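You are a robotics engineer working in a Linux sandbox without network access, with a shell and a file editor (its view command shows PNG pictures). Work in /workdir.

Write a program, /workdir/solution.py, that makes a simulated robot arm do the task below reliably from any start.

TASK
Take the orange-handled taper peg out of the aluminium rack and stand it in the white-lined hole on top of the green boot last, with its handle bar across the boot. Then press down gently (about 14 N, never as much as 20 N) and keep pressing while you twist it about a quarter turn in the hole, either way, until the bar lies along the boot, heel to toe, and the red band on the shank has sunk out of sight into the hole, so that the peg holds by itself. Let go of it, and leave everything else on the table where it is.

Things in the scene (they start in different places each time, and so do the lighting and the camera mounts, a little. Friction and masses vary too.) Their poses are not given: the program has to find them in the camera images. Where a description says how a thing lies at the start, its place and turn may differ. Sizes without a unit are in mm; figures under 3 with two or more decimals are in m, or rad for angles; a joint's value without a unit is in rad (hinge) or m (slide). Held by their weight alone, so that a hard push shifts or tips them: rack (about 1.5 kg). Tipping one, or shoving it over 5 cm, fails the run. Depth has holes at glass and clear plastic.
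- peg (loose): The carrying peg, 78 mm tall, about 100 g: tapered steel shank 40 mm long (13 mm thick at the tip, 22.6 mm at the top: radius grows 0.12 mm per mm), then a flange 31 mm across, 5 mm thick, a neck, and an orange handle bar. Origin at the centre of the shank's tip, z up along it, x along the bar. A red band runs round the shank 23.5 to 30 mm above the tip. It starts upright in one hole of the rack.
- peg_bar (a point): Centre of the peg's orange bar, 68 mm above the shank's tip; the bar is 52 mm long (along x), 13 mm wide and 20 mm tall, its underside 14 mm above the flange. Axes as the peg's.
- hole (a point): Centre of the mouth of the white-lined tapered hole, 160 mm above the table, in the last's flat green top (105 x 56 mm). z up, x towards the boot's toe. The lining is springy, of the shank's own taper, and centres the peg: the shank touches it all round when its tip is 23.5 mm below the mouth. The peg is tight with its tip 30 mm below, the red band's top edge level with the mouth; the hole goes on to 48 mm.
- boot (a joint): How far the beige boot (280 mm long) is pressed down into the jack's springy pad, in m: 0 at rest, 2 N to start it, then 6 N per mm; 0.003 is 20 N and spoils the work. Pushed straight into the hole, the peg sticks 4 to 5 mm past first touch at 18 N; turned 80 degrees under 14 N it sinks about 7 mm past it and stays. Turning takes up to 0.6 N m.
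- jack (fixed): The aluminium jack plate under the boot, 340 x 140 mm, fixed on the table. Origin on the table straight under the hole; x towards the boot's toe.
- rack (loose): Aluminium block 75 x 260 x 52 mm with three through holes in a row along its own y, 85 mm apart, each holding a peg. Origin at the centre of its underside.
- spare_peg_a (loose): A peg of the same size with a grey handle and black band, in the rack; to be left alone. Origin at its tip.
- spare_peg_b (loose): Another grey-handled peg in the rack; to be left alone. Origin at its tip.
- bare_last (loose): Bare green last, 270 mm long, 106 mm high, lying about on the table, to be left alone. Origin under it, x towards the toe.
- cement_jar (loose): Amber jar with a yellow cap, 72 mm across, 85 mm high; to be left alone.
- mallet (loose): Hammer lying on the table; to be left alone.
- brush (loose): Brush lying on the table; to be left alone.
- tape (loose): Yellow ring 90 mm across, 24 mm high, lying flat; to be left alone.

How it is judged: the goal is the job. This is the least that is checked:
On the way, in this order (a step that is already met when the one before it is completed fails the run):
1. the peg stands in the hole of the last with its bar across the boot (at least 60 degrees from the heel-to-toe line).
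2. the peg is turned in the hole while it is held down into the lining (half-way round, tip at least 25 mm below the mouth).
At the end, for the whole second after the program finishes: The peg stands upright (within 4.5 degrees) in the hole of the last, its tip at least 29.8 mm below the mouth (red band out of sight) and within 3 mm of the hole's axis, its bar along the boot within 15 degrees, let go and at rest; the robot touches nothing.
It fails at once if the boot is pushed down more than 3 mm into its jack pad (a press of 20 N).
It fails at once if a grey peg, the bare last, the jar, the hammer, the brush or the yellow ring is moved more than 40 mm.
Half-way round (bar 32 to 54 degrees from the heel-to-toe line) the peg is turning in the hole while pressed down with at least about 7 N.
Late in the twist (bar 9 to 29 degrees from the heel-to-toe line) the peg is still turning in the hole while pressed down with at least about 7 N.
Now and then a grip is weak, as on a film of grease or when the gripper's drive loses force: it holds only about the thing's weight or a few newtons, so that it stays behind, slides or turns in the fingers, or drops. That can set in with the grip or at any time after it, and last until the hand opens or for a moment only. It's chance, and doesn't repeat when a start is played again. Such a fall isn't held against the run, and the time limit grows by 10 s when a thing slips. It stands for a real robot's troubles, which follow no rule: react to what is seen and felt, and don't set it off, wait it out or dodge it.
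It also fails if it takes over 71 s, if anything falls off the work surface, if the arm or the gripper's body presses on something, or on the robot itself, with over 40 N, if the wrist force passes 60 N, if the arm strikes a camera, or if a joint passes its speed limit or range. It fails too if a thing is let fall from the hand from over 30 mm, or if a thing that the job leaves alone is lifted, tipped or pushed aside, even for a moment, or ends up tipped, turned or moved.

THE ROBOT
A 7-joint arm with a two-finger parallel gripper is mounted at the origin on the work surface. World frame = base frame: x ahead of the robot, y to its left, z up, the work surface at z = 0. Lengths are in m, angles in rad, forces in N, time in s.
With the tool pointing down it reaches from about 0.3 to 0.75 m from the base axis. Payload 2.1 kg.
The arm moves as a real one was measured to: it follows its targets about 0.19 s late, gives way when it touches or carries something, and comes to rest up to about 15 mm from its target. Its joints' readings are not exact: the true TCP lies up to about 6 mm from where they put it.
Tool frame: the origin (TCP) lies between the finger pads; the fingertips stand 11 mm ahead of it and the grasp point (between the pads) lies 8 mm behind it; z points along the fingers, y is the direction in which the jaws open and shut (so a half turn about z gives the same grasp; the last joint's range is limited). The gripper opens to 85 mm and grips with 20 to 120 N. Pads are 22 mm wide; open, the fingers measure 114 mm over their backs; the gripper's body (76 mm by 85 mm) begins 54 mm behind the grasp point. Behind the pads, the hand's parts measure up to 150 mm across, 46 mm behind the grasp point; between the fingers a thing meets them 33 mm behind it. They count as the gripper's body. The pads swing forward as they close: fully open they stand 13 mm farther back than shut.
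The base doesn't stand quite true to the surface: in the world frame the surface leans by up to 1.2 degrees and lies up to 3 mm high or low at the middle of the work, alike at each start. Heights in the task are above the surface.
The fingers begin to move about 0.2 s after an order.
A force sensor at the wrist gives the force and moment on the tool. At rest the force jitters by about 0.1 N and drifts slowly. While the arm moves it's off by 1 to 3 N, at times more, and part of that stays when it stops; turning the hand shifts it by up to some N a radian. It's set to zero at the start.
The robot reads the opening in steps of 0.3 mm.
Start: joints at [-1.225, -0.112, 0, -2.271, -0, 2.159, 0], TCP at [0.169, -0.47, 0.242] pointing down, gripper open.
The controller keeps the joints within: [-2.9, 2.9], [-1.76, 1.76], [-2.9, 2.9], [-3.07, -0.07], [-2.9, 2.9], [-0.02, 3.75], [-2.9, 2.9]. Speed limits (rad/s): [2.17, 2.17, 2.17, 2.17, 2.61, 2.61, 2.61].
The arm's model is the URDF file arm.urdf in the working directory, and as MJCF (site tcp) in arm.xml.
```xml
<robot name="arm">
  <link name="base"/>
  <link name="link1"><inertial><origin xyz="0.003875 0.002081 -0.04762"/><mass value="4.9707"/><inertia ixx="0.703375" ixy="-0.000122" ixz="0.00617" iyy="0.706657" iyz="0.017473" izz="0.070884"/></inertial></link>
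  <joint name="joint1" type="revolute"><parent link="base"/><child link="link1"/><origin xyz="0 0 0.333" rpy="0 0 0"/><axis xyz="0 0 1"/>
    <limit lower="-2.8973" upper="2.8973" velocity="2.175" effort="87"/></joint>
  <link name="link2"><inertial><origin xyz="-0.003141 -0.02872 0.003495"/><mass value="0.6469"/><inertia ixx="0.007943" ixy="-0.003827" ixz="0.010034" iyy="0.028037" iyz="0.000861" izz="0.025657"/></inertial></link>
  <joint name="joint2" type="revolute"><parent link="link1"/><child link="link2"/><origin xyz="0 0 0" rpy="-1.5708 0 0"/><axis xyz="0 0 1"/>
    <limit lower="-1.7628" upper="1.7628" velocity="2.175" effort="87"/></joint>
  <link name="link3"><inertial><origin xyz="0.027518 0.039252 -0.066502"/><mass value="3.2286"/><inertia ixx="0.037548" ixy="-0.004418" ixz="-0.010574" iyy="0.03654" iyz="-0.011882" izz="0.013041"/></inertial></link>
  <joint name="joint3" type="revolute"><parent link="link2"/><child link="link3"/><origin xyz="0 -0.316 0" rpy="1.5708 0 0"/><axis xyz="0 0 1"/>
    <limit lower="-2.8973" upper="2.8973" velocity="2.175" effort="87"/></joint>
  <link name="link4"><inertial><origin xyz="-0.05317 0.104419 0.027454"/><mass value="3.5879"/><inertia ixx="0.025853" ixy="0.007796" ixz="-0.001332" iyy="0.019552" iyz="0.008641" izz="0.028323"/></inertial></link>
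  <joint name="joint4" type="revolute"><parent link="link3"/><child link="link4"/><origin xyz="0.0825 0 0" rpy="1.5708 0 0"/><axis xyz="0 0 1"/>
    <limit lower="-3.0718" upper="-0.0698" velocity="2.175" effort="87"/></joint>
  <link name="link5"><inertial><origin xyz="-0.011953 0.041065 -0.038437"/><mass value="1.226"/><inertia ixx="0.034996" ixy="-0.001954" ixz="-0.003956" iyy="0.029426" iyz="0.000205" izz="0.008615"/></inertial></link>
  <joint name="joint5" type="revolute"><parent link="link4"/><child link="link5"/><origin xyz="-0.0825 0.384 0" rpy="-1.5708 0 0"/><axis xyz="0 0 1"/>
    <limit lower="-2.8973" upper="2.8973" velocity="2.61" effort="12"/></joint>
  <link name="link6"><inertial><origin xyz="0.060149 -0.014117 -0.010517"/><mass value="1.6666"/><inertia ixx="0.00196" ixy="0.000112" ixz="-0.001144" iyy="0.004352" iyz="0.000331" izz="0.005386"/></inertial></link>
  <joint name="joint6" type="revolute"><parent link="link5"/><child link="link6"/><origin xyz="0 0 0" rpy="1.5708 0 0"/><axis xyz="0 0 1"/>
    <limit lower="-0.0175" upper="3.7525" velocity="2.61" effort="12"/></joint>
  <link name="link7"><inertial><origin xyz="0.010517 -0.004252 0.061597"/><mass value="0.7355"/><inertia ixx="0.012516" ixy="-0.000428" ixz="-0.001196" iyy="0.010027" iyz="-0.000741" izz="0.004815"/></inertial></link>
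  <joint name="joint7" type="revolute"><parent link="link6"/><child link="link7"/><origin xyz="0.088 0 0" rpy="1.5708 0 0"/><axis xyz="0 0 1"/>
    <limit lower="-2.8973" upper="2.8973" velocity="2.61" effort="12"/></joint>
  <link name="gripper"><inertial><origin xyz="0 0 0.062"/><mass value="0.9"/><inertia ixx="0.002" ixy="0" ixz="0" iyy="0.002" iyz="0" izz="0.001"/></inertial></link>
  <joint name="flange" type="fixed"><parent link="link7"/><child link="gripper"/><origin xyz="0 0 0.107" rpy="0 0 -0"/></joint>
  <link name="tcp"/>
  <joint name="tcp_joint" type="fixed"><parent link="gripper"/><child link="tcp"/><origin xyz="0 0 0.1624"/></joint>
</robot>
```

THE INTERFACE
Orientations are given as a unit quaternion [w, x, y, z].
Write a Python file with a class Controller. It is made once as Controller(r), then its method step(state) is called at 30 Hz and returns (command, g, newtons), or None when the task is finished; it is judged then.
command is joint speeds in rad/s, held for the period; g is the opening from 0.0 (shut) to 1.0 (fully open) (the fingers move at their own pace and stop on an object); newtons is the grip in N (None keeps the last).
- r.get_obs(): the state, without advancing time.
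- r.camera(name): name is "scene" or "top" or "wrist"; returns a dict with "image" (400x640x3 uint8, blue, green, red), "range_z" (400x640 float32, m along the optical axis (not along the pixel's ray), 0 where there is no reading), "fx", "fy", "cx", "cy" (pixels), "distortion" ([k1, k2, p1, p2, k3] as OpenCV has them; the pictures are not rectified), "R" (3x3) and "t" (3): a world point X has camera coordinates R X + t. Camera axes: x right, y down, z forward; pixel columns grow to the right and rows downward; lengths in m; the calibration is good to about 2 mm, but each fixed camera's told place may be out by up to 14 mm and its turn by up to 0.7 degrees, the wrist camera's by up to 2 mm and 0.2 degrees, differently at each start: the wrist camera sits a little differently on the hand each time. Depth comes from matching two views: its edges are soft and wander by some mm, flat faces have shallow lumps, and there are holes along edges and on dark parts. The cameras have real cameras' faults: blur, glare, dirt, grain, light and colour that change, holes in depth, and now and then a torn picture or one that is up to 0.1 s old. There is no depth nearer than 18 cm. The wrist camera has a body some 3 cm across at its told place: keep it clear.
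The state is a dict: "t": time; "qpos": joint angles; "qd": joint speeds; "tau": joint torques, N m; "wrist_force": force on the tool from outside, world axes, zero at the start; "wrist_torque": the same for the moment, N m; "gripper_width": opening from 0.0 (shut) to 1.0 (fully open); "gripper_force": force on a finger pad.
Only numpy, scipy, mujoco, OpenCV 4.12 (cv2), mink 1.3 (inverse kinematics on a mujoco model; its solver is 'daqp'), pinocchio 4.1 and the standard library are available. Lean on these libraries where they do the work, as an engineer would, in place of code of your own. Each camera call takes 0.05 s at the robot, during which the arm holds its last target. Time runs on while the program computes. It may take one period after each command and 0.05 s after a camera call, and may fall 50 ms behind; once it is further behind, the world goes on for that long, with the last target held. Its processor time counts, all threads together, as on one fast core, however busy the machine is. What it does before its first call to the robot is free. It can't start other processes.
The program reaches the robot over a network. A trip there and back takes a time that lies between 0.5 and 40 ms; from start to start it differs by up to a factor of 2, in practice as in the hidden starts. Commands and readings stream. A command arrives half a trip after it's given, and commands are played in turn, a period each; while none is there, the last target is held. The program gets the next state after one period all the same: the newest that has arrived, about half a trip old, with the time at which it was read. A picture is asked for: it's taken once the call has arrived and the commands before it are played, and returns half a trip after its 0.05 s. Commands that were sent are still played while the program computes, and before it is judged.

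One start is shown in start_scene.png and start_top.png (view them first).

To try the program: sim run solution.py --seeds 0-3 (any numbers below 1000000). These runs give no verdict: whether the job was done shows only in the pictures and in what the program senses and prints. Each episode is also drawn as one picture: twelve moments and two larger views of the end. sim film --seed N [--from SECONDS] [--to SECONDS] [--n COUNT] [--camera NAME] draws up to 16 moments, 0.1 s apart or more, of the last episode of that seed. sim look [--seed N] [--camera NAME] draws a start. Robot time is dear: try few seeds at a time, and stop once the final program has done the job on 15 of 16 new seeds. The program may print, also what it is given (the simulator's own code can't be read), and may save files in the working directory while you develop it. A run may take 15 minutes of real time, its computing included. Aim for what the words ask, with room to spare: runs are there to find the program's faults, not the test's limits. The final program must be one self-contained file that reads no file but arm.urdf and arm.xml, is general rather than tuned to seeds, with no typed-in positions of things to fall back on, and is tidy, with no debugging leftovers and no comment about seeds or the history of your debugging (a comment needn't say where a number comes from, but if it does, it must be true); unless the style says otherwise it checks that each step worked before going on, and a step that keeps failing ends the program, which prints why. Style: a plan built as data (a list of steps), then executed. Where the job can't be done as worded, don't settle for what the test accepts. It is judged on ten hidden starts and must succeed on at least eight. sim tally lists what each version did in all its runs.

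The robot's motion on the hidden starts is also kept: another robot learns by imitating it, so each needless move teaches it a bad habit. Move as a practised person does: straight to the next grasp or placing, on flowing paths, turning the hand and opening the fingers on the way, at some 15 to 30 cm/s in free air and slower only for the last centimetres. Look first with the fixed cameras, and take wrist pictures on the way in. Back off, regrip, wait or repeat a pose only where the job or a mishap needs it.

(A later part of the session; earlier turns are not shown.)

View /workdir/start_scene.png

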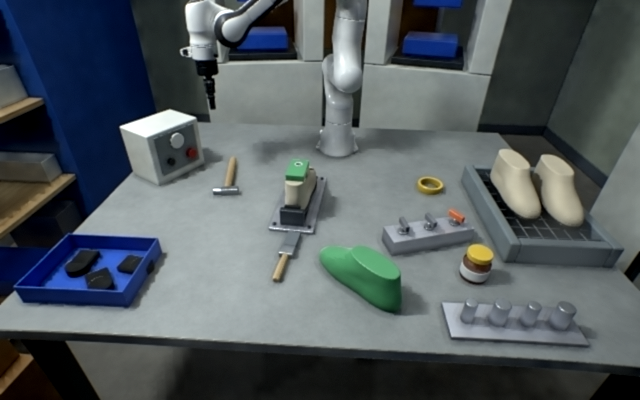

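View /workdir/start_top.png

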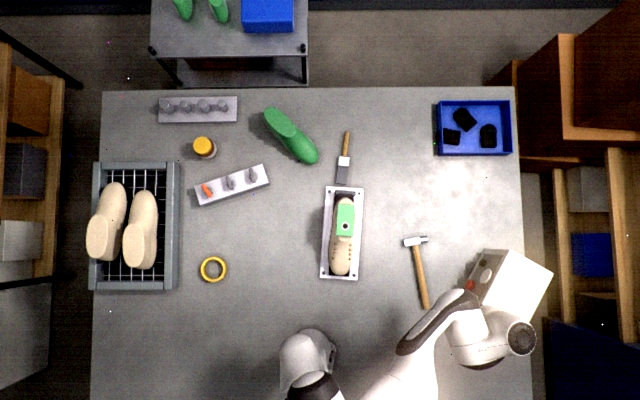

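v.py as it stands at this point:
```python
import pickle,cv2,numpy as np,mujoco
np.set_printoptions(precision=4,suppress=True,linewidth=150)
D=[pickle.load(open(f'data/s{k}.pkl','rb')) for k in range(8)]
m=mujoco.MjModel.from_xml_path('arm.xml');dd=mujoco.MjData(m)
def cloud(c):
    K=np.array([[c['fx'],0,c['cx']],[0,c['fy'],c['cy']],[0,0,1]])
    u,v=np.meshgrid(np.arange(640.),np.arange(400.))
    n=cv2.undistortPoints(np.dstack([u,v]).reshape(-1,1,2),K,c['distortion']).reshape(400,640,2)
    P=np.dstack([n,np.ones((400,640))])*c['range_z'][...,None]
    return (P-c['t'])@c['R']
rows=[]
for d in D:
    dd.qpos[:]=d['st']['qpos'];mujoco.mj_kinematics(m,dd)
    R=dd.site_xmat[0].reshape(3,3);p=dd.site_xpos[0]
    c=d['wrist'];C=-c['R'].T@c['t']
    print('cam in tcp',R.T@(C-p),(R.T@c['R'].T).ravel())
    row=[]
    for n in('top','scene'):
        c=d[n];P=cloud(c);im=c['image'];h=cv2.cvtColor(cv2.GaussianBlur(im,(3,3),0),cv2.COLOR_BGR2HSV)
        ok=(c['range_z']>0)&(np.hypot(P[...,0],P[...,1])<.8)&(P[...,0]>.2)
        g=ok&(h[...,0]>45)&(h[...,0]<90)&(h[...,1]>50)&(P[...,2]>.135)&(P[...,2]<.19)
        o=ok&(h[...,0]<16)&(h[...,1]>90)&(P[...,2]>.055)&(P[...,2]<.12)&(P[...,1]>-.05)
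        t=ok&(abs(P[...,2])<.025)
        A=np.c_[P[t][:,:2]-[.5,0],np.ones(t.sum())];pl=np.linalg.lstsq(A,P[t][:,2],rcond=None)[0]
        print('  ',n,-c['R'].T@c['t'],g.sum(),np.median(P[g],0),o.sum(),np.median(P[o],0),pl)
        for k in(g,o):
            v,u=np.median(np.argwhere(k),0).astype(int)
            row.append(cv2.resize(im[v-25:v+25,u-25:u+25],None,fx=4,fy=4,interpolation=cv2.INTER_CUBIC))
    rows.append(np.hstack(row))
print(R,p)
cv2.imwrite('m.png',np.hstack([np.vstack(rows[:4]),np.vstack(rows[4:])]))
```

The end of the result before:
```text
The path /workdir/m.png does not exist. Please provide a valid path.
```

```bash
cd /workdir; python - <<'E'
s=open('v.py').read()
s=s.replace("o=ok&(h[...,0]<16)&(h[...,1]>90)&","f=im.astype(int);o=ok&(f[...,2]-f[...,0]>25)&(f[...,2]-f[...,1]>12)&(f[...,2]-f[...,1]>.4*(f[...,1]-f[...,0]))&(P[...,1]<.45)&").replace("P[...,2]>.055","P[...,2]>.045")
open('v.py','w').write(s)
E
python v.py
```

View /workdir/m.png

```text
cam in tcp [-0.0779  0.0015 -0.1327] [ 0.0001  0.9522  0.3055 -1.     -0.      0.0006  0.0006 -0.3055  0.9522]
   top [ 0.3931 -0.052   1.4507] 465 [ 0.522  -0.2321  0.1572] 67 [0.4998 0.2082 0.0822] [-0.0058  0.0113  0.0033]
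   scene [ 1.4365 -0.0221  0.7406] 517 [ 0.5188 -0.2313  0.1691] 53 [0.4779 0.2095 0.1016] [-0.0091  0.0171  0.0162]
cam in tcp [-0.0779  0.0015 -0.1328] [ 0.0001  0.9522  0.3055 -1.     -0.      0.0006  0.0006 -0.3055  0.9522]
   top [ 0.3649 -0.0388  1.4663] 426 [ 0.4315 -0.2793  0.1459] 31 [0.4162 0.3389 0.076 ] [-0.0122  0.0174 -0.0055]
   scene [ 1.443  -0.043   0.6959] 350 [ 0.4652 -0.305   0.151 ] 17 [0.4155 0.3323 0.0789] [-0.0061  0.0126 -0.    ]
cam in tcp [-0.0779  0.0015 -0.1327] [ 0.0002  0.9522  0.3055 -1.     -0.      0.0006  0.0006 -0.3055  0.9522]
   top [ 0.3833 -0.0264  1.4822] 500 [ 0.4539 -0.1692  0.1649] 74 [0.6163 0.2406 0.093 ] [-0.0015  0.0116  0.0092]
   scene [ 1.4525 -0.0079  0.7176] 425 [ 0.4505 -0.1565  0.1513] 98 [0.6036 0.2446 0.0826] [-0.0097  0.0194  0.0003]
cam in tcp [-0.0779  0.0015 -0.1328] [ 0.0001  0.9522  0.3055 -1.     -0.0001  0.0006  0.0006 -0.3055  0.9522]
   top [ 0.3964 -0.0418  1.479 ] 496 [ 0.4478 -0.1778  0.1622] 72 [0.5793 0.1803 0.0783] [-0.0067  0.0029  0.0045]
   scene [ 1.455  -0.0229  0.7202] 343 [ 0.4696 -0.1663  0.1519] 73 [0.5737 0.1913 0.0685] [-0.0039  0.0079 -0.0017]
cam in tcp [-0.0779  0.0015 -0.1327] [ 0.0002  0.9522  0.3055 -1.     -0.      0.0006  0.0006 -0.3055  0.9522]
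   top [ 0.3691 -0.0523  1.4637] 425 [ 0.5081 -0.2321  0.1467] 107 [0.658  0.0554 0.059 ] [-0.0076  0.012  -0.0074]
   scene [ 1.4508 -0.0004  0.7274] 367 [ 0.5251 -0.2429  0.17  ] 44 [0.6538 0.0507 0.1008] [-0.0099  0.0082  0.0155]
cam in tcp [-0.0779  0.0015 -0.1328] [ 0.0002  0.9522  0.3055 -1.     -0.      0.0006  0.0006 -0.3055  0.9522]
   top [ 0.3808 -0.0301  1.4549] 383 [ 0.6293 -0.2607  0.1475] 32 [0.4112 0.1529 0.0778] [-0.0053  0.0116 -0.004 ]
   scene [ 1.4467 -0.0298  0.7245] 641 [ 0.6457 -0.2711  0.1625] 63 [0.4054 0.1474 0.0828] [-0.0056  0.0034  0.0085]
cam in tcp [-0.0779  0.0015 -0.1327] [ 0.0001  0.9522  0.3054 -1.     -0.      0.0006  0.0006 -0.3054  0.9522]
   top [ 0.4042 -0.0541  1.4627] 475 [ 0.475  -0.2475  0.1585] 130 [0.4647 0.3687 0.069 ] [-0.0052  0.0046  0.0015]
   scene [ 1.4403 -0.0228  0.7325] 359 [ 0.5088 -0.2429  0.1611] 61 [0.4792 0.3652 0.0865] [-0.0016  0.0119  0.0085]
cam in tcp [-0.0779  0.0015 -0.1328] [ 0.0001  0.9522  0.3055 -1.     -0.      0.0006  0.0006 -0.3055  0.9522]
   top [ 0.3619 -0.0518  1.451 ] 478 [ 0.4965 -0.2898  0.1532] 90 [0.4881 0.1188 0.0722] [ 0.0058  0.0093 -0.0011]
   scene [ 1.4265 -0.0305  0.6976] 471 [ 0.4927 -0.2734  0.1597] 60 [0.4821 0.1322 0.0824] [-0.0104  0.0117  0.0105]
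[[ 0.3395 -0.9406  0.0006]
 [-0.9406 -0.3395 -0.0018]
 [ 0.0018  0.0001 -1.    ]] [ 0.1699 -0.4708  0.2431]
```

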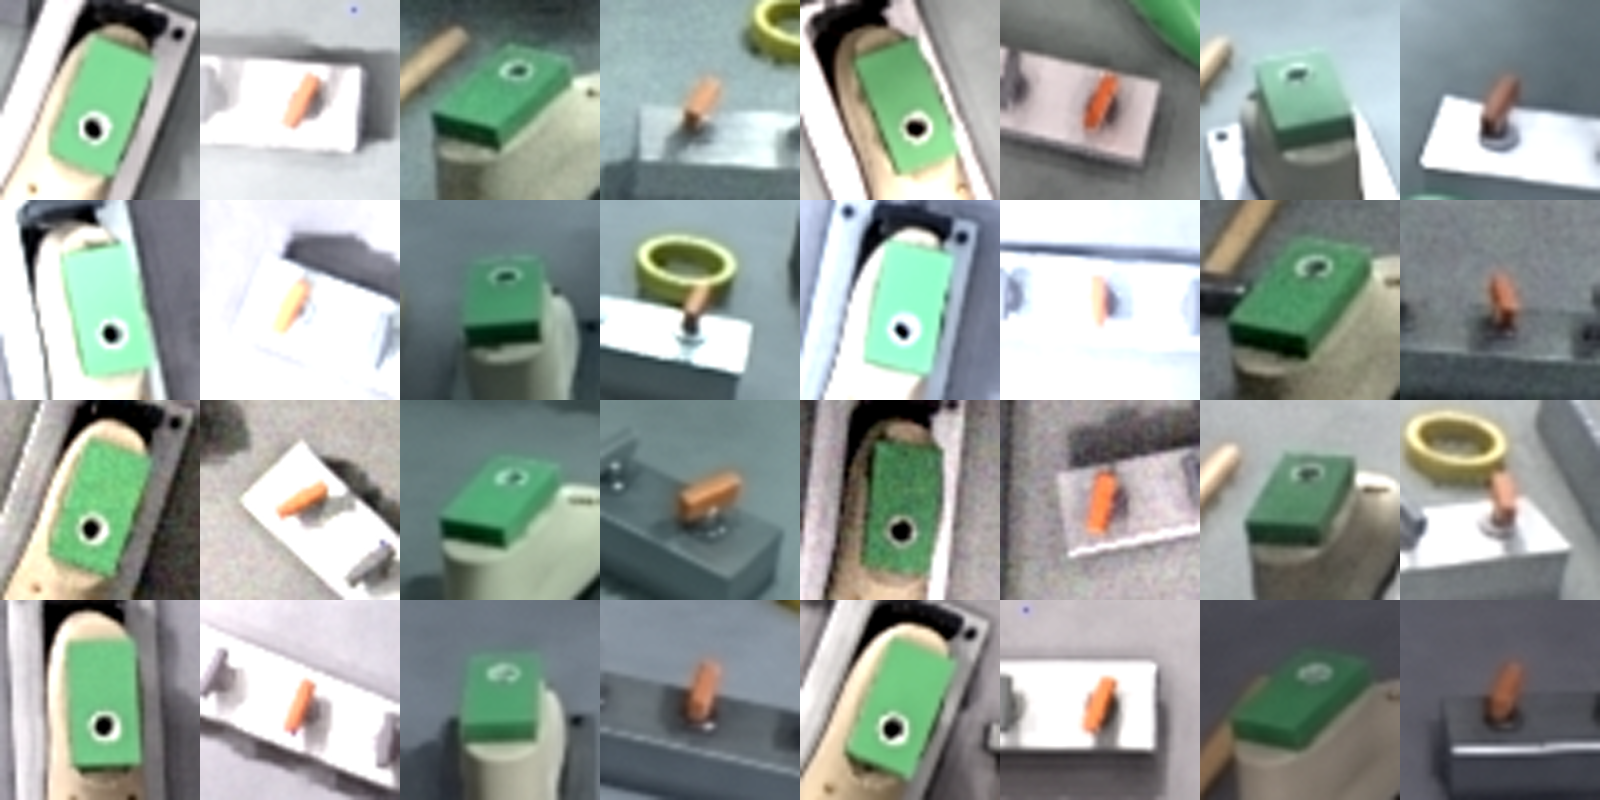

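```bash
cd /workdir; cat > probe1.py <<'E'
import numpy as np, pickle, os, mujoco, mink
from scipy.spatial.transform import Rotation as Ro
DT=1/30
def Rz(y): return np.array([[np.cos(y),np.sin(y),0],[np.sin(y),-np.cos(y),0],[0,0,-1]])
class Controller:
    def __init__(s, r):
        s.r=r; s.m=mujoco.MjModel.from_xml_path('arm.xml'); s.c=mink.Configuration(s.m)
        s.ft=mink.FrameTask('tcp','site',1.,.5); s.pt=mink.PostureTask(s.m,[0,0,.02,0,0,0,0]); s.pt.set_target(np.zeros(7))
        s.g=s.run(); s.log=[]; s.pics=[]; s.grip=1.
    def step(s,st):
        s.st=st
        try: v=next(s.g)
        except StopIteration:
            pickle.dump((s.log,s.pics),open('data/p1.pkl','wb')); return None
        s.log.append(dict(st,qt=s.q.copy()))
        return v,s.grip,60
    def to(s,p,y):
        s.ft.set_target(mink.SE3.from_rotation_and_translation(mink.SO3.from_matrix(Rz(y)),p))
        for i in range(2): s.c.integrate_inplace(mink.solve_ik(s.c,[s.ft,s.pt],DT,'daqp',1e-6),DT)
        v=(s.c.q-s.q)/DT; s.q=s.c.q.copy(); s.p=p; s.y=y; return v
    def mv(s,p,y,T,pics=(),w=1.):
        p0,y0=s.p,s.y; n=int(T/DT)
        for i in range(1,n+1):
            u=i/n; u=u**3*(10-15*u+6*u*u)
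            if i in [int(a*n) for a in pics]: s.pic()
            yield s.to(p0+u*(np.array(p)-p0),y0+u*(y-y0))
        for i in range(int(w/DT)): yield np.zeros(7)
    def pic(s): s.pics.append((len(s.log),s.r.camera('wrist'),s.r.get_obs()))
    def run(s):
        s.q=s.st['qpos'].copy(); s.c.update(s.q); T=s.c.get_transform_frame_to_world('tcp','site'); s.p=T.translation(); R=T.rotation().as_matrix(); s.y=np.arctan2(R[1,0],R[0,0])
        yield from s.mv([.495,.21,.22],-.3,3.6,(.35,.45,.55,.65,.75,.85)); s.pic()
        yield from s.mv([.495,.21,.14],-.3,1.); s.pic()
        yield from s.mv([.495,.21,.28],-.3,1.,w=.1)
        yield from s.mv([.5,-.23,.28],-1.9,2.5,(.6,.7,.8,.9)); s.pic()
        s.grip=.15
        yield from s.mv([.5,-.23,.21],-1.9,1.5); s.pic()
        yield from s.mv([.5,-.23,.21],-.33,2.5); s.pic()
        for d in np.eye(3):
            yield from s.mv(s.p+.01*d,-.33,1.,w=.4)
            yield from s.mv(s.p-.01*d,-.33,1.,w=.4)
        s.pic()
E
sim run probe1.py --seeds 0; cat > a1.py <<'E'
import pickle,cv2,numpy as np,mujoco
np.set_printoptions(precision=1,suppress=True,linewidth=190)
m=mujoco.MjModel.from_xml_path('arm.xml');dd=mujoco.MjData(m)
def fk(q):
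    dd.qpos[:]=q;mujoco.mj_kinematics(m,dd);return dd.site_xpos[0].copy(),dd.site_xmat[0].reshape(3,3).copy()
L,P=pickle.load(open('data/p1.pkl','rb'))
for l in L[::6]:
    print('%.2f'%l['t'],fk(l['qt'])[0]*1e3,(fk(l['qpos'])[0]-fk(l['qt'])[0])*1e3,(l['qpos']-l['qt'])*1e3,l['wrist_force'],l['wrist_torque']*10)
for i,c,o in P:
    p,R=fk(o['qpos']);print(i,L[i]['t'],o['t'],L[i+1]['t'] if i+1<len(L) else 0,R.T@(-c['R'].T@c['t']-p)*1e3)
ims=[c['image'] for _,c,_ in P];ims+=[ims[0]*0]*(-len(ims)%3)
cv2.imwrite('m.png',np.vstack([np.hstack(ims[i:i+3]) for i in range(0,len(ims),3)]))
E
python a1.py
```

View /workdir/m.png

```text
seed 0: ran (27.72 s)
  peaks (forces smoothed over 0.04 s; joint_speed as a share of its limit): {'wrist_N': 2.08, 'joint_speed': 0.5}
seed 0 drawn, picture: /workdir/pics/film_9_0.png
1 run
0.00 [ 169.9 -470.8  243.1] [-0. -0.  0.] [-0.6 -1.3  0.6 -1.9  0.   2.5  0. ] [0. 0. 0.] [-0.  -0.  -0.1]
0.20 [ 170.7 -469.1  243.1] [-0.8 -1.7  0.1] [-3.2  2.5  0.6  2.5  0.   1.9 -0.4] [-0.1  0.  -0.1] [-0.1  0.1  0.1]
0.40 [ 174.6 -460.9  242.8] [-4.  -9.6  0.3] [-15.6  20.6   1.4  23.5   0.   -1.   -2.4] [-0.6 -0.1  0.3] [-0.2  0.2  0.1]
0.60 [ 183.3 -442.8  242.2] [ -7.7 -24.8   0.1] [-35.4  59.6   2.2  65.8   0.   -6.4  -8.1] [-1.  -0.5 -0.1] [-0.7  0.1 -0.1]
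0.80 [ 197.5 -412.9  241.1] [-12.3 -40.6  -1.7] [-61.5 103.8   3.3 107.6   0.  -12.  -21.3] [-1.1 -0.3 -0.9] [-0.9  0.3 -0.1]
1.00 [ 217.5 -371.1  239.7] [-17.1 -54.9  -1.6] [-95.1 136.8   5.  136.5   0.  -14.3 -42.7] [-0.5 -0.2 -0.9] [-1.   0.6 -0. ]
1.20 [ 242.7 -318.4  237.9] [-20.7 -67.1  -0.5] [-136.2  155.8    8.1  147.4   -0.    -9.8  -66.2] [ 0.3  1.  -0.5] [-0.9  0.2  0.1]
1.45 [ 272.1 -256.8  235.8] [-21.5 -70.6   0.7] [-171.6  139.6   12.4  123.6    0.    -0.1  -90.6] [-1.8 -2.2  0. ] [-1.2  0.6  0.1]
1.70 [ 304.4 -189.1  233.5] [-17.8 -66.5   0.3] [-183.8   99.6   14.5   81.5    0.     6.3 -106.9] [-1.3  0.6 -0.3] [-0.  0.  0.]
1.90 [ 338.1 -118.6  231.2] [-25.5 -79.    1.5] [-239.6   44.2   17.7   39.2    0.    -1.1 -139.2] [-1.8 -1.2  0. ] [-1.2  1.2  0. ]
2.16 [371.5 -48.6 228.8] [-22.7 -60.2   3. ] [-185.4  -33.1   17.9  -16.1    0.   -22.1 -105. ] [-2.8  2.4 -0.9] [ 2.4 -0.8  0.2]
2.36 [403.   17.4 226.5] [-37.2 -70.5   4.8] [-200.7 -121.5   18.   -87.     0.   -34.9 -104.1] [-4.5 -0.5 -0.6] [-1.1  1.7  0.2]
2.61 [431.2  76.3 224.5] [-33.6 -53.6   7.1] [-132.6 -143.9   18.  -114.4    0.   -20.6  -57.9] [-3.9  0.1 -0.5] [0.8 1.3 0.3]
2.81 [454.7 125.6 222.9] [-34.7 -56.1   6.8] [-121.1 -154.8   18.  -138.5   -0.    -9.6  -45. ] [-3.5 -1.1 -0.7] [-1.1  1.7  0.3]
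3.06 [472.8 163.5 221.6] [-25.8 -37.6   5.7] [ -75.4 -114.9   18.  -111.5    0.    -0.2  -22.3] [-3.8 -0.2  1.6] [-0.3  1.2  0.3]
3.26 [485.1 189.3 220.7] [-21.3 -32.2   3.9] [ -62.4  -96.    17.4 -101.6   -0.     8.3  -18.9] [-3.5 -0.9  0.3] [-0.8  1.3  0.2]
3.51 [492.1 203.9 220.2] [-11.8 -17.2   1.7] [-38.5 -55.4  16.7 -64.    0.   14.5 -14.5] [-3.9 -0.6 -1. ] [-0.8  1.4  0.6]
3.71 [494.7 209.4 220. ] [-5.9 -9.2  0.5] [-26.9 -31.9  15.3 -40.1   0.   17.2 -14.7] [-4.7 -1.8  0. ] [-1.   1.5  0.4]
3.91 [495. 210. 220.] [-1.4 -2.9 -0.3] [-18.5 -13.5  14.5 -20.3   0.   17.5 -14.7] [-4.3 -1.  -0.4] [-0.9  1.5  0.3]
4.11 [495. 210. 220.] [ 0.2 -2.  -0.7] [-17.1  -7.9  13.6 -14.5   0.   17.5 -14.7] [-4.7 -1.2  0. ] [-1.2  1.7  0.4]
4.31 [495. 210. 220.] [ 0.5 -2.2 -0.6] [-17.1  -7.7  12.9 -14.    0.   17.5 -14.7] [-4.7 -1.2 -0.2] [-1.2  1.5  0.4]
4.51 [495. 210. 220.] [ 0.5 -2.2 -0.6] [-17.1  -7.7  12.9 -14.    0.   17.5 -14.7] [-4.8 -1.3 -0.2] [-1.4  1.7  0.4]
4.71 [495. 210. 220.] [ 0.5 -2.2 -0.6] [-17.1  -7.7  12.9 -14.    0.   17.5 -14.7] [-4.8 -1.2 -0.1] [-1.2  1.8  0.3]
4.91 [495. 210. 220.] [ 0.5 -2.2 -0.5] [-17.1  -7.8  12.9 -14.    0.   17.5 -14.7] [-4.7 -1.2 -0.2] [-1.3  1.6  0.3]
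5.16 [495.  210.  213.1] [ 0.5 -2.2  6.3] [-17.1 -16.5  12.9  -5.7   0.    0.4 -14.7] [-5.  -1.3 -0.3] [-1.4  1.7  0.3]
5.36 [495.  210.  189.9] [-0.2 -2.5 25.9] [-17.1 -41.6  12.9  19.5   0.  -56.6 -14.7] [-4.8 -1.1  0.9] [-1.2  1.5  0.4]
5.56 [495.  210.  160.9] [ 0.5 -2.2 37.6] [-17.1 -56.3  12.9  36.5   0.  -96.1 -14.7] [-4.4 -1.1  1.9] [-1.   1.3  0.4]
5.76 [495.  210.  142.8] [ 0.7 -2.  25. ] [-17.1 -38.7  12.9  24.7  -0.  -70.1 -14.7] [-4.5 -2.5  0.2] [-1.1  1.3  0.3]
5.96 [495. 210. 140.] [ 0.1 -2.2  5.1] [-17.1  -3.6  12.8  14.1   0.  -30.8 -14.7] [-4.  -1.2 -0.4] [-1.1  1.3  0.4]
6.16 [495. 210. 140.] [ 0.3 -2.1  0. ] [-17.1   6.9  12.7  13.8   0.  -22.2 -14.7] [-4.9 -1.1  0.2] [-1.   1.2  0.5]
6.36 [495. 210. 140.] [ 0.5 -2.   0.1] [-17.1   6.9  12.7  13.8   0.  -21.3 -14.7] [-4.7 -1.2 -0.2] [-1.1  1.3  0.4]
6.56 [495. 210. 140.] [ 0.6 -2.   0.1] [-17.1   6.9  12.7  13.8   0.  -21.2 -14.7] [-4.7 -1.3 -0.2] [-1.   1.3  0.3]
6.76 [495. 210. 140.] [ 0.6 -2.   0.1] [-17.1   6.9  12.7  13.8   0.  -21.2 -14.7] [-4.7 -1.2 -0. ] [-1.1  1.3  0.3]
6.96 [495. 210. 140.] [ 0.6 -2.   0.1] [-17.1   7.   12.7  13.8   0.  -21.1 -14.7] [-4.7 -1.1 -0.1] [-1.1  1.2  0.4]
7.21 [495.  210.  152.1] [  0.6  -2.  -12. ] [-17.1  28.1  12.7   5.8   0.    8.  -14.7] [-4.8 -1.2 -0.1] [-1.   1.3  0.4]
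7.41 [495.  210.  192.7] [  2.9  -1.  -47.8] [-17.1  85.1  12.7 -26.5   0.  106.5 -14.7] [-5.2 -0.5 -0.8] [-1.3  1.4  0.6]
7.61 [495.  210.  243.4] [  6.5   0.3 -66.4] [-17.1 103.   12.7 -55.7   0.  159.3 -14.7] [-4.9 -1.3 -2.3] [-1.2  1.6  0.4]
7.81 [495. 210. 275.] [  7.7   0.8 -42.9] [-17.   59.7  12.7 -44.    0.  109.8 -14.7] [-3.6  0.   0. ] [-1.1  1.5  0.3]
8.01 [495. 210. 280.] [ 6.6  0.3 -7.4] [-16.9  12.1  12.7  -9.3   0.   38.6 -14.7] [-5.4 -2.1  1.1] [-1.3  1.7  0.2]
8.21 [495.  209.4 280. ] [5.9 0.7 0.2] [-15.8   2.3  12.7  -1.6   0.   24.  -15.9] [-5.1 -1.   0.1] [-1.3  1.8  0.1]
8.41 [495.1 201.5 280. ] [ 5.6  8.  -0. ] [ -2.2  11.   12.    8.6   0.   20.9 -30.3] [-5.  -1.3  0.2] [-1.2  1.8  0.3]
8.61 [495.3 179.8 280. ] [ 6.7 25.1 -0.2] [ 35.2  33.5   4.1  34.7   0.   15.4 -55.5] [-4.9 -1.7 -0.9] [-0.5  1.7  0.4]
8.81 [495.8 142.1 280. ] [10.2 44.8 -2.5] [ 76.1  64.1  -1.4  65.    0.   10.3 -84.6] [-3.7  0.2 -1.1] [0.1 1.4 0.4]
9.01 [496.4  90.1 280. ] [12.9 58.9 -3.9] [ 110.    76.9   -5.1   75.8    0.     6.4 -112.8] [-3.  -0.   1.6] [-0.1  1.2  0.3]
9.21 [497.1  28.3 280. ] [13.4 67.  -3. ] [ 135.9   64.    -8.4   62.5    0.     4.6 -132.8] [-4.4 -2.  -2.1] [-0.   0.5  0.3]
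9.41 [497.8 -37.4 280. ] [11.9 68.9 -2.1] [ 147.2   34.2  -10.7   31.6    0.     4.9 -143.4] [-2.5 -0.1  3.2] [-0.3  0.3  0.2]
9.67 [ 498.5 -100.3  280. ] [ 7.2 45.5 -1.7] [ 102.5   -0.   -12.1   -5.1    0.     7.7 -115.8] [ 1.2 -2.3  1.7] [-1.7 -0.2 -0.4]
9.87 [ 499.1 -154.3  280. ] [-0.4 52.1 -1.4] [ 110.2  -40.8  -12.7  -50.6    0.    13.1 -130.2] [-0.  -0.1 -0.2] [ 0.3 -0.3  0.1]
10.12 [ 499.6 -194.6  280. ] [-4.5 40.1  0.3] [  81.5  -58.6  -12.7  -69.3    0.    19.8 -105.7] [ 3.1 -0.8 -1.6] [-0.1 -0.9  0.1]
10.37 [ 499.9 -219.   280. ] [-3.7 21.7 -0.3] [ 47.1 -44.2 -12.7 -56.4  -0.   25.3 -73.4] [ 2.9 -3.1 -1.1] [-0.9 -1.1  0.2]
10.62 [ 500.  -228.8  280. ] [-1.6  7.7 -1.5] [ 24.3 -23.6 -12.7 -36.1   0.   27.9 -41.5] [ 3.5 -2.9 -0.1] [-1.  -1.4 -0.1]
10.82 [ 500. -230.  280.] [-0.1  1.2 -1.9] [ 14.6 -12.2 -12.7 -23.8   0.   28.2 -24.3] [ 2.7 -2.6  0. ] [-0.7 -1.4  0. ]
11.02 [ 500. -230.  280.] [ 0.9 -0.3 -1.9] [ 12.8  -8.4 -12.6 -19.3   0.   28.2 -17.4] [ 3.2 -1.7 -0.1] [-0.5 -1.4 -0. ]
11.22 [ 500. -230.  280.] [ 1.1 -0.2 -1.8] [ 12.8  -8.2 -12.3 -18.8   0.   28.2 -15.8] [ 2.8 -1.5 -0.3] [-0.4 -1.3 -0. ]
11.42 [ 500. -230.  280.] [ 1.1 -0.2 -1.7] [ 12.8  -8.3 -12.3 -18.8   0.   28.2 -15.5] [ 2.9 -1.8 -0.2] [-0.4 -1.6 -0.1]
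11.62 [ 500. -230.  280.] [ 1.1 -0.2 -1.7] [ 12.8  -8.3 -12.3 -18.8   0.   28.2 -15.4] [ 2.9 -1.6 -0.3] [-0.4 -1.3  0.1]
11.82 [ 500. -230.  280.] [ 1.1 -0.2 -1.7] [ 12.8  -8.3 -12.3 -18.8   0.   28.2 -15.4] [ 3.  -1.7 -0.3] [-0.4 -1.4 -0.2]
12.07 [ 500.  -230.   277.9] [ 1.1 -0.2  0.3] [ 12.8  -9.9 -12.3 -15.4   0.   23.2 -15.4] [ 3.1 -1.7 -0.2] [-0.4 -1.2  0.1]
12.27 [ 500.  -230.   269.6] [ 1.  -0.2  7.8] [ 12.8 -15.1 -12.3  -1.7   0.    2.6 -15.4] [ 2.7 -1.4  0. ] [-0.4 -1.3  0.2]
12.47 [ 500. -230.  255.] [ 0.5  0.1 17. ] [ 12.8 -18.6 -12.3  20.9   0.  -33.1 -15.3] [ 2.5 -0.7  0.5] [-0.4 -1.6  0.1]
12.67 [ 500.  -230.   237.8] [-0.5  0.5 22.4] [ 12.8 -18.1 -12.3  39.7   0.  -66.5 -15.1] [ 2.2 -2.1 -0. ] [-0.4 -1.9 -0.1]
12.87 [ 500.  -230.   222.5] [-0.1  0.3 20. ] [ 12.8 -15.  -12.3  38.3   0.  -64.9 -15.1] [ 2.6 -1.7 -0.1] [-0.6 -2.  -0. ]
13.07 [ 500. -230.  213.] [-0.2  0.3 12.8] [ 12.8  -7.4 -12.3  29.2   0.  -50.3 -15.1] [ 3.6 -1.1 -0.2] [-0.5 -2.  -0.1]
13.27 [ 500.  -230.   210.1] [-0.4  0.4  5.4] [ 12.8   1.6 -12.3  20.7   0.  -34.3 -15.1] [ 2.4 -1.2 -0.5] [-0.6 -2.  -0. ]
13.47 [ 500. -230.  210.] [-0.5  0.4  2.2] [ 12.8   5.7 -12.3  17.4   0.  -27.7 -15.1] [ 2.7 -1.4 -0.1] [-0.5 -2.  -0.2]
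13.67 [ 500. -230.  210.] [-0.4  0.4  2.2] [ 12.8   5.7 -12.3  17.4   0.  -27.2 -15.1] [ 2.9 -1.6 -0. ] [-0.5 -1.8  0.1]
13.87 [ 500. -230.  210.] [-0.4  0.4  2.2] [ 12.8   5.7 -12.3  17.4   0.  -27.1 -15.1] [ 2.8 -1.6  0. ] [-0.6 -2.  -0.1]
14.07 [ 500. -230.  210.] [-0.4  0.4  2.2] [ 12.8   5.7 -12.3  17.4   0.  -27.1 -15.1] [ 2.8 -1.5 -0. ] [-0.6 -2.   0. ]
14.27 [ 500. -230.  210.] [-0.4  0.4  2.2] [ 12.8   5.7 -12.3  17.3   0.  -27.1 -15.1] [ 2.7 -1.7  0.1] [-0.5 -2.1  0.1]
14.52 [ 500. -230.  210.] [-0.4  0.4  2.2] [ 12.8   5.7 -12.3  17.4   0.  -27.1 -12.9] [ 2.8 -1.6  0. ] [-0.7 -2.1  0. ]
14.72 [ 500. -230.  210.] [-0.4  0.4  2.2] [ 12.8   5.7 -12.3  17.4   0.  -27.1  15.1] [ 2.8 -1.7  0. ] [-0.6 -2.  -0.1]
14.92 [ 500. -230.  210.] [-0.1  1.2  2.2] [ 12.8   5.7 -10.8  17.4   0.  -27.1  84.7] [ 2.9 -2.1 -0.4] [-0.7 -2.   0.1]
15.12 [ 500. -230.  210.] [0.1 1.6 2.2] [ 12.8   5.7  -9.9  17.3   0.  -27.  153.3] [ 2.6 -1.1  0.3] [-0.5 -1.8 -0. ]
15.32 [ 500. -230.  210.] [0.2 1.5 2.3] [ 12.8   5.7  -9.9  17.4   0.  -26.8 213.1] [ 1.5 -1.1 -0.5] [-0.4 -1.6 -0.2]
15.52 [ 500. -230.  210.] [0.3 1.5 2.3] [ 12.8   5.7  -9.9  17.3   0.  -26.3 256.8] [ 0.5 -0.5  0.1] [-0.4 -1.  -0.2]
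15.72 [ 500. -230.  210.] [0.5 1.4 2.3] [ 12.8   5.7 -10.   17.4   0.  -25.8 277.5] [ 0.8 -0.   1.1] [-0.  -0.7 -0. ]
15.92 [ 500. -230.  210.] [0.6 1.4 2.4] [ 12.8   5.7 -10.   17.4   0.  -25.1 271.9] [ 0.2  0.6 -0.9] [-0.2 -0.1  0. ]
16.12 [ 500. -230.  210.] [0.8 1.3 2.5] [ 12.8   5.7  -9.9  17.4   0.  -24.6 240.9] [-1.3 -0.   0.7] [-0.5  0.5  0. ]
16.32 [ 500. -230.  210.] [0.9 1.2 2.5] [ 12.8   5.7  -9.9  17.4  -0.  -24.2 189.6] [-2.6 -0.3 -0. ] [-0.8  0.8  0.3]
16.52 [ 500. -230.  210.] [0.9 1.2 2.5] [ 12.8   5.7 -10.   17.4   0.  -23.9 127.2] [-4.   0.2  0.4] [-0.9  1.1  0.3]
16.72 [ 500. -230.  210.] [1.  1.2 2.5] [ 12.8   5.7  -9.9  17.4   0.  -23.8  67.4] [-4.5 -0.1 -0.1] [-1.   1.3  0.4]
16.92 [ 500. -230.  210.] [1.  1.2 2.5] [ 12.8   5.7 -10.   17.4   0.  -23.7  27.9] [-4.4 -1.2 -0.1] [-1.3  1.4  0.3]
17.12 [ 500. -230.  210.] [1.  1.2 2.5] [ 12.8   5.7  -9.9  17.4  -0.  -23.7  16.6] [-4.5 -1.1  0.4] [-1.2  1.4  0.5]
17.32 [ 500. -230.  210.] [1.  1.2 2.5] [ 12.8   5.7 -10.   17.4   0.  -23.7  14.6] [-4.5 -1.3  0.1] [-1.3  1.4  0.3]
17.52 [ 500. -230.  210.] [1.  1.2 2.5] [ 12.8   5.7  -9.9  17.4   0.  -23.7  14.2] [-4.6 -1.2  0.2] [-1.3  1.6  0.3]
17.72 [ 500. -230.  210.] [1.  1.2 2.5] [ 12.8   5.7 -10.   17.4   0.  -23.7  14.2] [-4.6 -1.1  0. ] [-1.3  1.4  0.2]
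17.92 [ 500. -230.  210.] [1.  1.2 2.5] [ 12.8   5.7 -10.   17.3   0.  -23.7  14.2] [-4.6 -1.2  0.1] [-1.3  1.4  0.3]
18.18 [ 500.9 -230.   210. ] [0.1 1.2 2.5] [ 12.1   3.5  -9.9  14.5   0.  -23.1  13.5] [-4.4 -1.3 -0. ] [-1.3  1.4  0.3]
18.38 [ 503.8 -230.   210. ] [-2.7  1.2  2.6] [ 10.   -3.9  -9.8   4.9   0.  -20.4  11.3] [-4.5 -1.2  0.3] [-1.4  1.4  0.3]
18.57 [ 507.4 -230.   210. ] [-5.7  1.7  2.6] [  7.2 -12.9  -8.6  -7.1  -0.  -16.2   8.6] [-4.8 -1.1  0.4] [-1.2  1.4  0.4]
18.77 [ 509.6 -230.   210. ] [-6.9  2.4  1.8] [  5.6 -16.6  -6.7 -14.3   0.  -12.    7. ] [-4.6 -1.2  0.3] [-1.2  1.7  0.3]
18.98 [ 510. -230.  210.] [-5.7  2.4  1.5] [  5.3 -13.2  -5.5 -10.9   0.  -11.6   6.7] [-4.6 -1.3 -0.2] [-1.3  1.3  0.4]
19.18 [ 510. -230.  210.] [-4.8  2.1  1.3] [  5.3 -10.5  -5.3  -7.9   0.  -11.6   6.7] [-4.6 -1.1  0.1] [-1.3  1.3  0.5]
19.38 [ 510. -230.  210.] [-4.6  2.1  1.3] [  5.3 -10.   -5.3  -7.4   0.  -11.6   6.7] [-4.6 -1.1 -0.1] [-1.3  1.4  0.2]
19.57 [ 509.1 -230.   210. ] [-3.7  2.1  1.3] [  6.   -7.8  -5.3  -4.4   0.  -12.3   7.3] [-4.5 -1.1  0. ] [-1.1  1.4  0.3]
19.77 [ 506.2 -230.   210. ] [-0.9  2.1  1.3] [  8.1  -0.4  -5.3   5.2   0.  -14.5   9.5] [-4.5 -1.1  0. ] [-1.3  1.5  0.3]
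19.98 [ 502.6 -230.   210. ] [2.8 2.  1.3] [ 10.8   8.8  -5.3  17.3   0.  -17.3  12.2] [-4.5 -1.2 -0. ] [-1.3  1.4  0.1]
20.18 [ 500.4 -230.   210. ] [4.9 1.9 1.3] [ 12.2  14.5  -5.3  24.7   0.  -19.1  13.9] [-4.4 -1.2  0.3] [-1.2  1.4  0.1]
20.38 [ 500. -230.  210.] [4.7 1.2 1. ] [ 10.9  15.4  -5.3  25.2   0.  -19.3  14.2] [-4.4 -1.3  0.1] [-1.4  1.2  0.4]
20.57 [ 500. -230.  210.] [4.3 1.  0.7] [ 10.3  15.4  -5.3  24.5  -0.  -19.3  14.2] [-4.3 -1.2 -0. ] [-1.1  1.6  0.3]
20.77 [ 500. -230.  210.] [4.2 1.  0.7] [ 10.3  15.4  -5.3  24.4   0.  -19.3  14.2] [-4.4 -1.2 -0. ] [-1.2  1.5  0.4]
20.98 [ 500.  -229.1  210. ] [4.2 0.2 0.7] [  8.9  16.5  -5.3  25.7   0.  -19.6  12.7] [-4.3 -1.2 -0.1] [-1.2  1.3  0.4]
21.18 [ 500.  -226.2  210. ] [ 4.1 -2.7  0.5] [  4.1  19.8  -5.3  29.8   0.  -20.6   7.9] [-4.4 -1.3  0.1] [-1.2  1.3  0.3]
21.38 [ 500.  -222.6  210. ] [ 3.7 -5.6 -0.1] [ -2.   24.   -4.5  33.7   0.  -21.8   1.9] [-4.7 -1.1  0.3] [-1.4  1.4  0.4]
21.57 [ 500.  -220.4  210. ] [ 3.8 -5.6 -1. ] [ -5.6  26.5  -0.9  35.    0.  -22.5  -1.9] [-4.7 -0.6 -0.1] [-1.1  1.4  0.3]
21.77 [ 500. -220.  210.] [ 4.1 -3.9 -1.6] [ -3.9  26.9   0.3  34.1   0.  -22.6  -2.5] [-4.4 -0.7 -0. ] [-1.   1.3  0.3]
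21.98 [ 500. -220.  210.] [ 4.1 -3.4 -1.7] [ -3.   26.7   0.4  33.6   0.  -22.6  -2.5] [-4.6 -1.1  0.3] [-1.3  1.4  0.3]
22.18 [ 500. -220.  210.] [ 4.1 -3.4 -1.6] [ -3.   26.5   0.3  33.6   0.  -22.6  -2.5] [-4.6 -1.1  0.2] [-1.4  1.2  0.3]
22.38 [ 500.  -220.9  210. ] [ 4.1 -2.5 -1.6] [ -1.5  25.5   0.4  32.3   0.  -22.4  -1. ] [-4.4 -1.   0.1] [-1.2  1.4  0.4]
22.57 [ 500.  -223.8  210. ] [ 4.1  0.4 -1.6] [  3.3  22.2   0.4  28.1   0.  -21.4   3.8] [-4.6 -1.   0.2] [-1.2  1.3  0.1]
22.77 [ 500.  -227.4  210. ] [ 4.1  4.  -1.6] [  9.3  18.1   0.4  22.7   0.  -20.2   9.8] [-4.5 -1.1  0.1] [-1.1  1.4  0.4]
22.98 [ 500.  -229.6  210. ] [ 3.6  4.9 -1.6] [ 10.4  15.4   0.4  19.3   0.  -19.1  13.6] [-5.1 -1.1 -0.1] [-1.2  1.3  0.4]
23.18 [ 500. -230.  210.] [ 2.7  3.  -1.6] [  6.7  15.    0.4  18.8   0.  -18.6  14.2] [-5.  -1.  -0.1] [-1.5  1.3  0.3]
23.38 [ 500. -230.  210.] [ 2.5  2.5 -1.5] [  5.7  15.    0.4  18.8   0.  -18.6  14.2] [-4.6 -0.9  0. ] [-1.2  1.4  0.6]
23.57 [ 500. -230.  210.] [ 2.5  2.5 -1.6] [  5.7  15.    0.3  18.7  -0.  -18.5  14.2] [-4.6 -1.   0.1] [-1.4  1.5  0.3]
23.77 [ 500.  -230.   210.9] [ 2.5  2.5 -2.4] [  5.7  16.1   0.3  17.7   0.  -16.5  14.2] [-4.6 -1.   0.1] [-1.2  1.2  0.4]
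23.98 [ 500.  -230.   213.8] [ 2.5  2.5 -5.3] [ 5.7 19.8  0.3 14.4 -0.  -9.5 14.2] [-4.6 -1.1 -0. ] [-1.2  1.3  0.1]
24.18 [ 500.  -230.   217.4] [ 2.7  2.4 -7.8] [ 5.7 22.3  0.4 10.1  0.  -0.6 14.2] [-4.5 -1.1  0. ] [-1.2  1.4  0.4]
24.38 [ 500.  -230.   219.6] [ 3.4  2.1 -7. ] [ 5.7 19.4  0.4  7.3  0.   4.9 14.2] [-4.7 -0.8  0.1] [-1.4  1.5  0.2]
24.57 [ 500. -230.  220.] [ 3.9  1.9 -4.8] [ 5.7 15.1  0.3  6.9  0.   5.7 14.2] [-4.4 -1.   0.2] [-1.1  1.7  0.4]
24.77 [ 500. -230.  220.] [ 4.   1.8 -4.1] [ 5.7 14.   0.3  6.9  0.   5.7 14.2] [-4.8 -0.9  0.1] [-1.   1.7  0.3]
24.98 [ 500. -230.  220.] [ 4.   1.8 -4.1] [ 5.7 14.   0.4  6.9  0.   5.7 14.2] [-4.6 -1.   0.1] [-1.2  1.6  0.5]
25.18 [ 500.  -230.   219.1] [ 4.   1.8 -3.3] [ 5.7 12.9  0.3  7.9 -0.   3.6 14.2] [-4.7 -1.   0. ] [-1.1  1.6  0.3]
25.38 [ 500.  -230.   216.2] [ 4.   1.8 -0.4] [ 5.7  9.4  0.4 11.4  0.  -3.4 14.2] [-4.7 -0.9  0.1] [-1.1  1.7  0.3]
25.57 [ 500.  -230.   212.6] [4.  1.8 3.3] [  5.7   4.9   0.3  15.7   0.  -12.2  14.2] [-4.7 -0.9  0.1] [-1.   1.6  0.4]
25.77 [ 500.  -230.   210.4] [3.7 2.  5.2] [  5.7   2.    0.3  17.5   0.  -17.7  14.2] [-4.8 -0.8  0.4] [-1.2  1.5  0.3]
25.98 [ 500. -230.  210.] [2.6 2.5 4. ] [  5.7   2.3   0.3  15.4   0.  -18.5  14.2] [-4.9 -1.   0.3] [-1.2  1.5  0.2]
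26.18 [ 500. -230.  210.] [2.3 2.6 3.3] [  5.7   3.2   0.4  15.    0.  -18.6  14.2] [-4.5 -1.1  0.1] [-1.1  1.5  0.4]
36 1.2 1.25 1.2833 [ -70.5   11.7 -133.1]
47 1.6167 1.6667 1.7 [ -70.    16.2 -133.4]
58 2.0333 2.0917 2.125 [ -69.9   20.9 -132.7]
69 2.4583 2.5083 2.5417 [ -74.6   16.6 -132.6]
80 2.875 2.925 2.9583 [ -78.1   13.7 -133. ]
90 3.2583 3.3083 3.3417 [ -79.1    9.  -133.2]
138 4.9083 4.9583 4.9917 [ -77.9    1.5 -132.7]
198 6.9583 7.0083 7.0417 [ -77.9    1.5 -132.7]
275 9.575 9.6333 9.6667 [ -95.1   -1.7 -132.7]
282 9.8667 9.9167 9.95 [ -88.6    2.3 -132.4]
290 10.1833 10.2333 10.2667 [ -86.9    5.3 -132.8]
297 10.4667 10.5167 10.55 [ -82.4    4.6 -133. ]
336 11.8167 11.8667 11.9 [ -77.9    1.5 -132.8]
411 14.3667 14.4167 14.45 [ -77.9    1.5 -132.7]
516 17.9167 17.975 18.0083 [ -77.9    1.5 -132.7]
Traceback (most recent call last):
  File "/workdir/a1.py", line 10, in <module>
    p,R=fk(o['qpos']);print(i,L[i]['t'],o['t'],L[i+1]['t'] if i+1<len(L) else 0,R.T@(-c['R'].T@c['t']-p)*1e3)
                              ~^^^
IndexError: list index out of range
```

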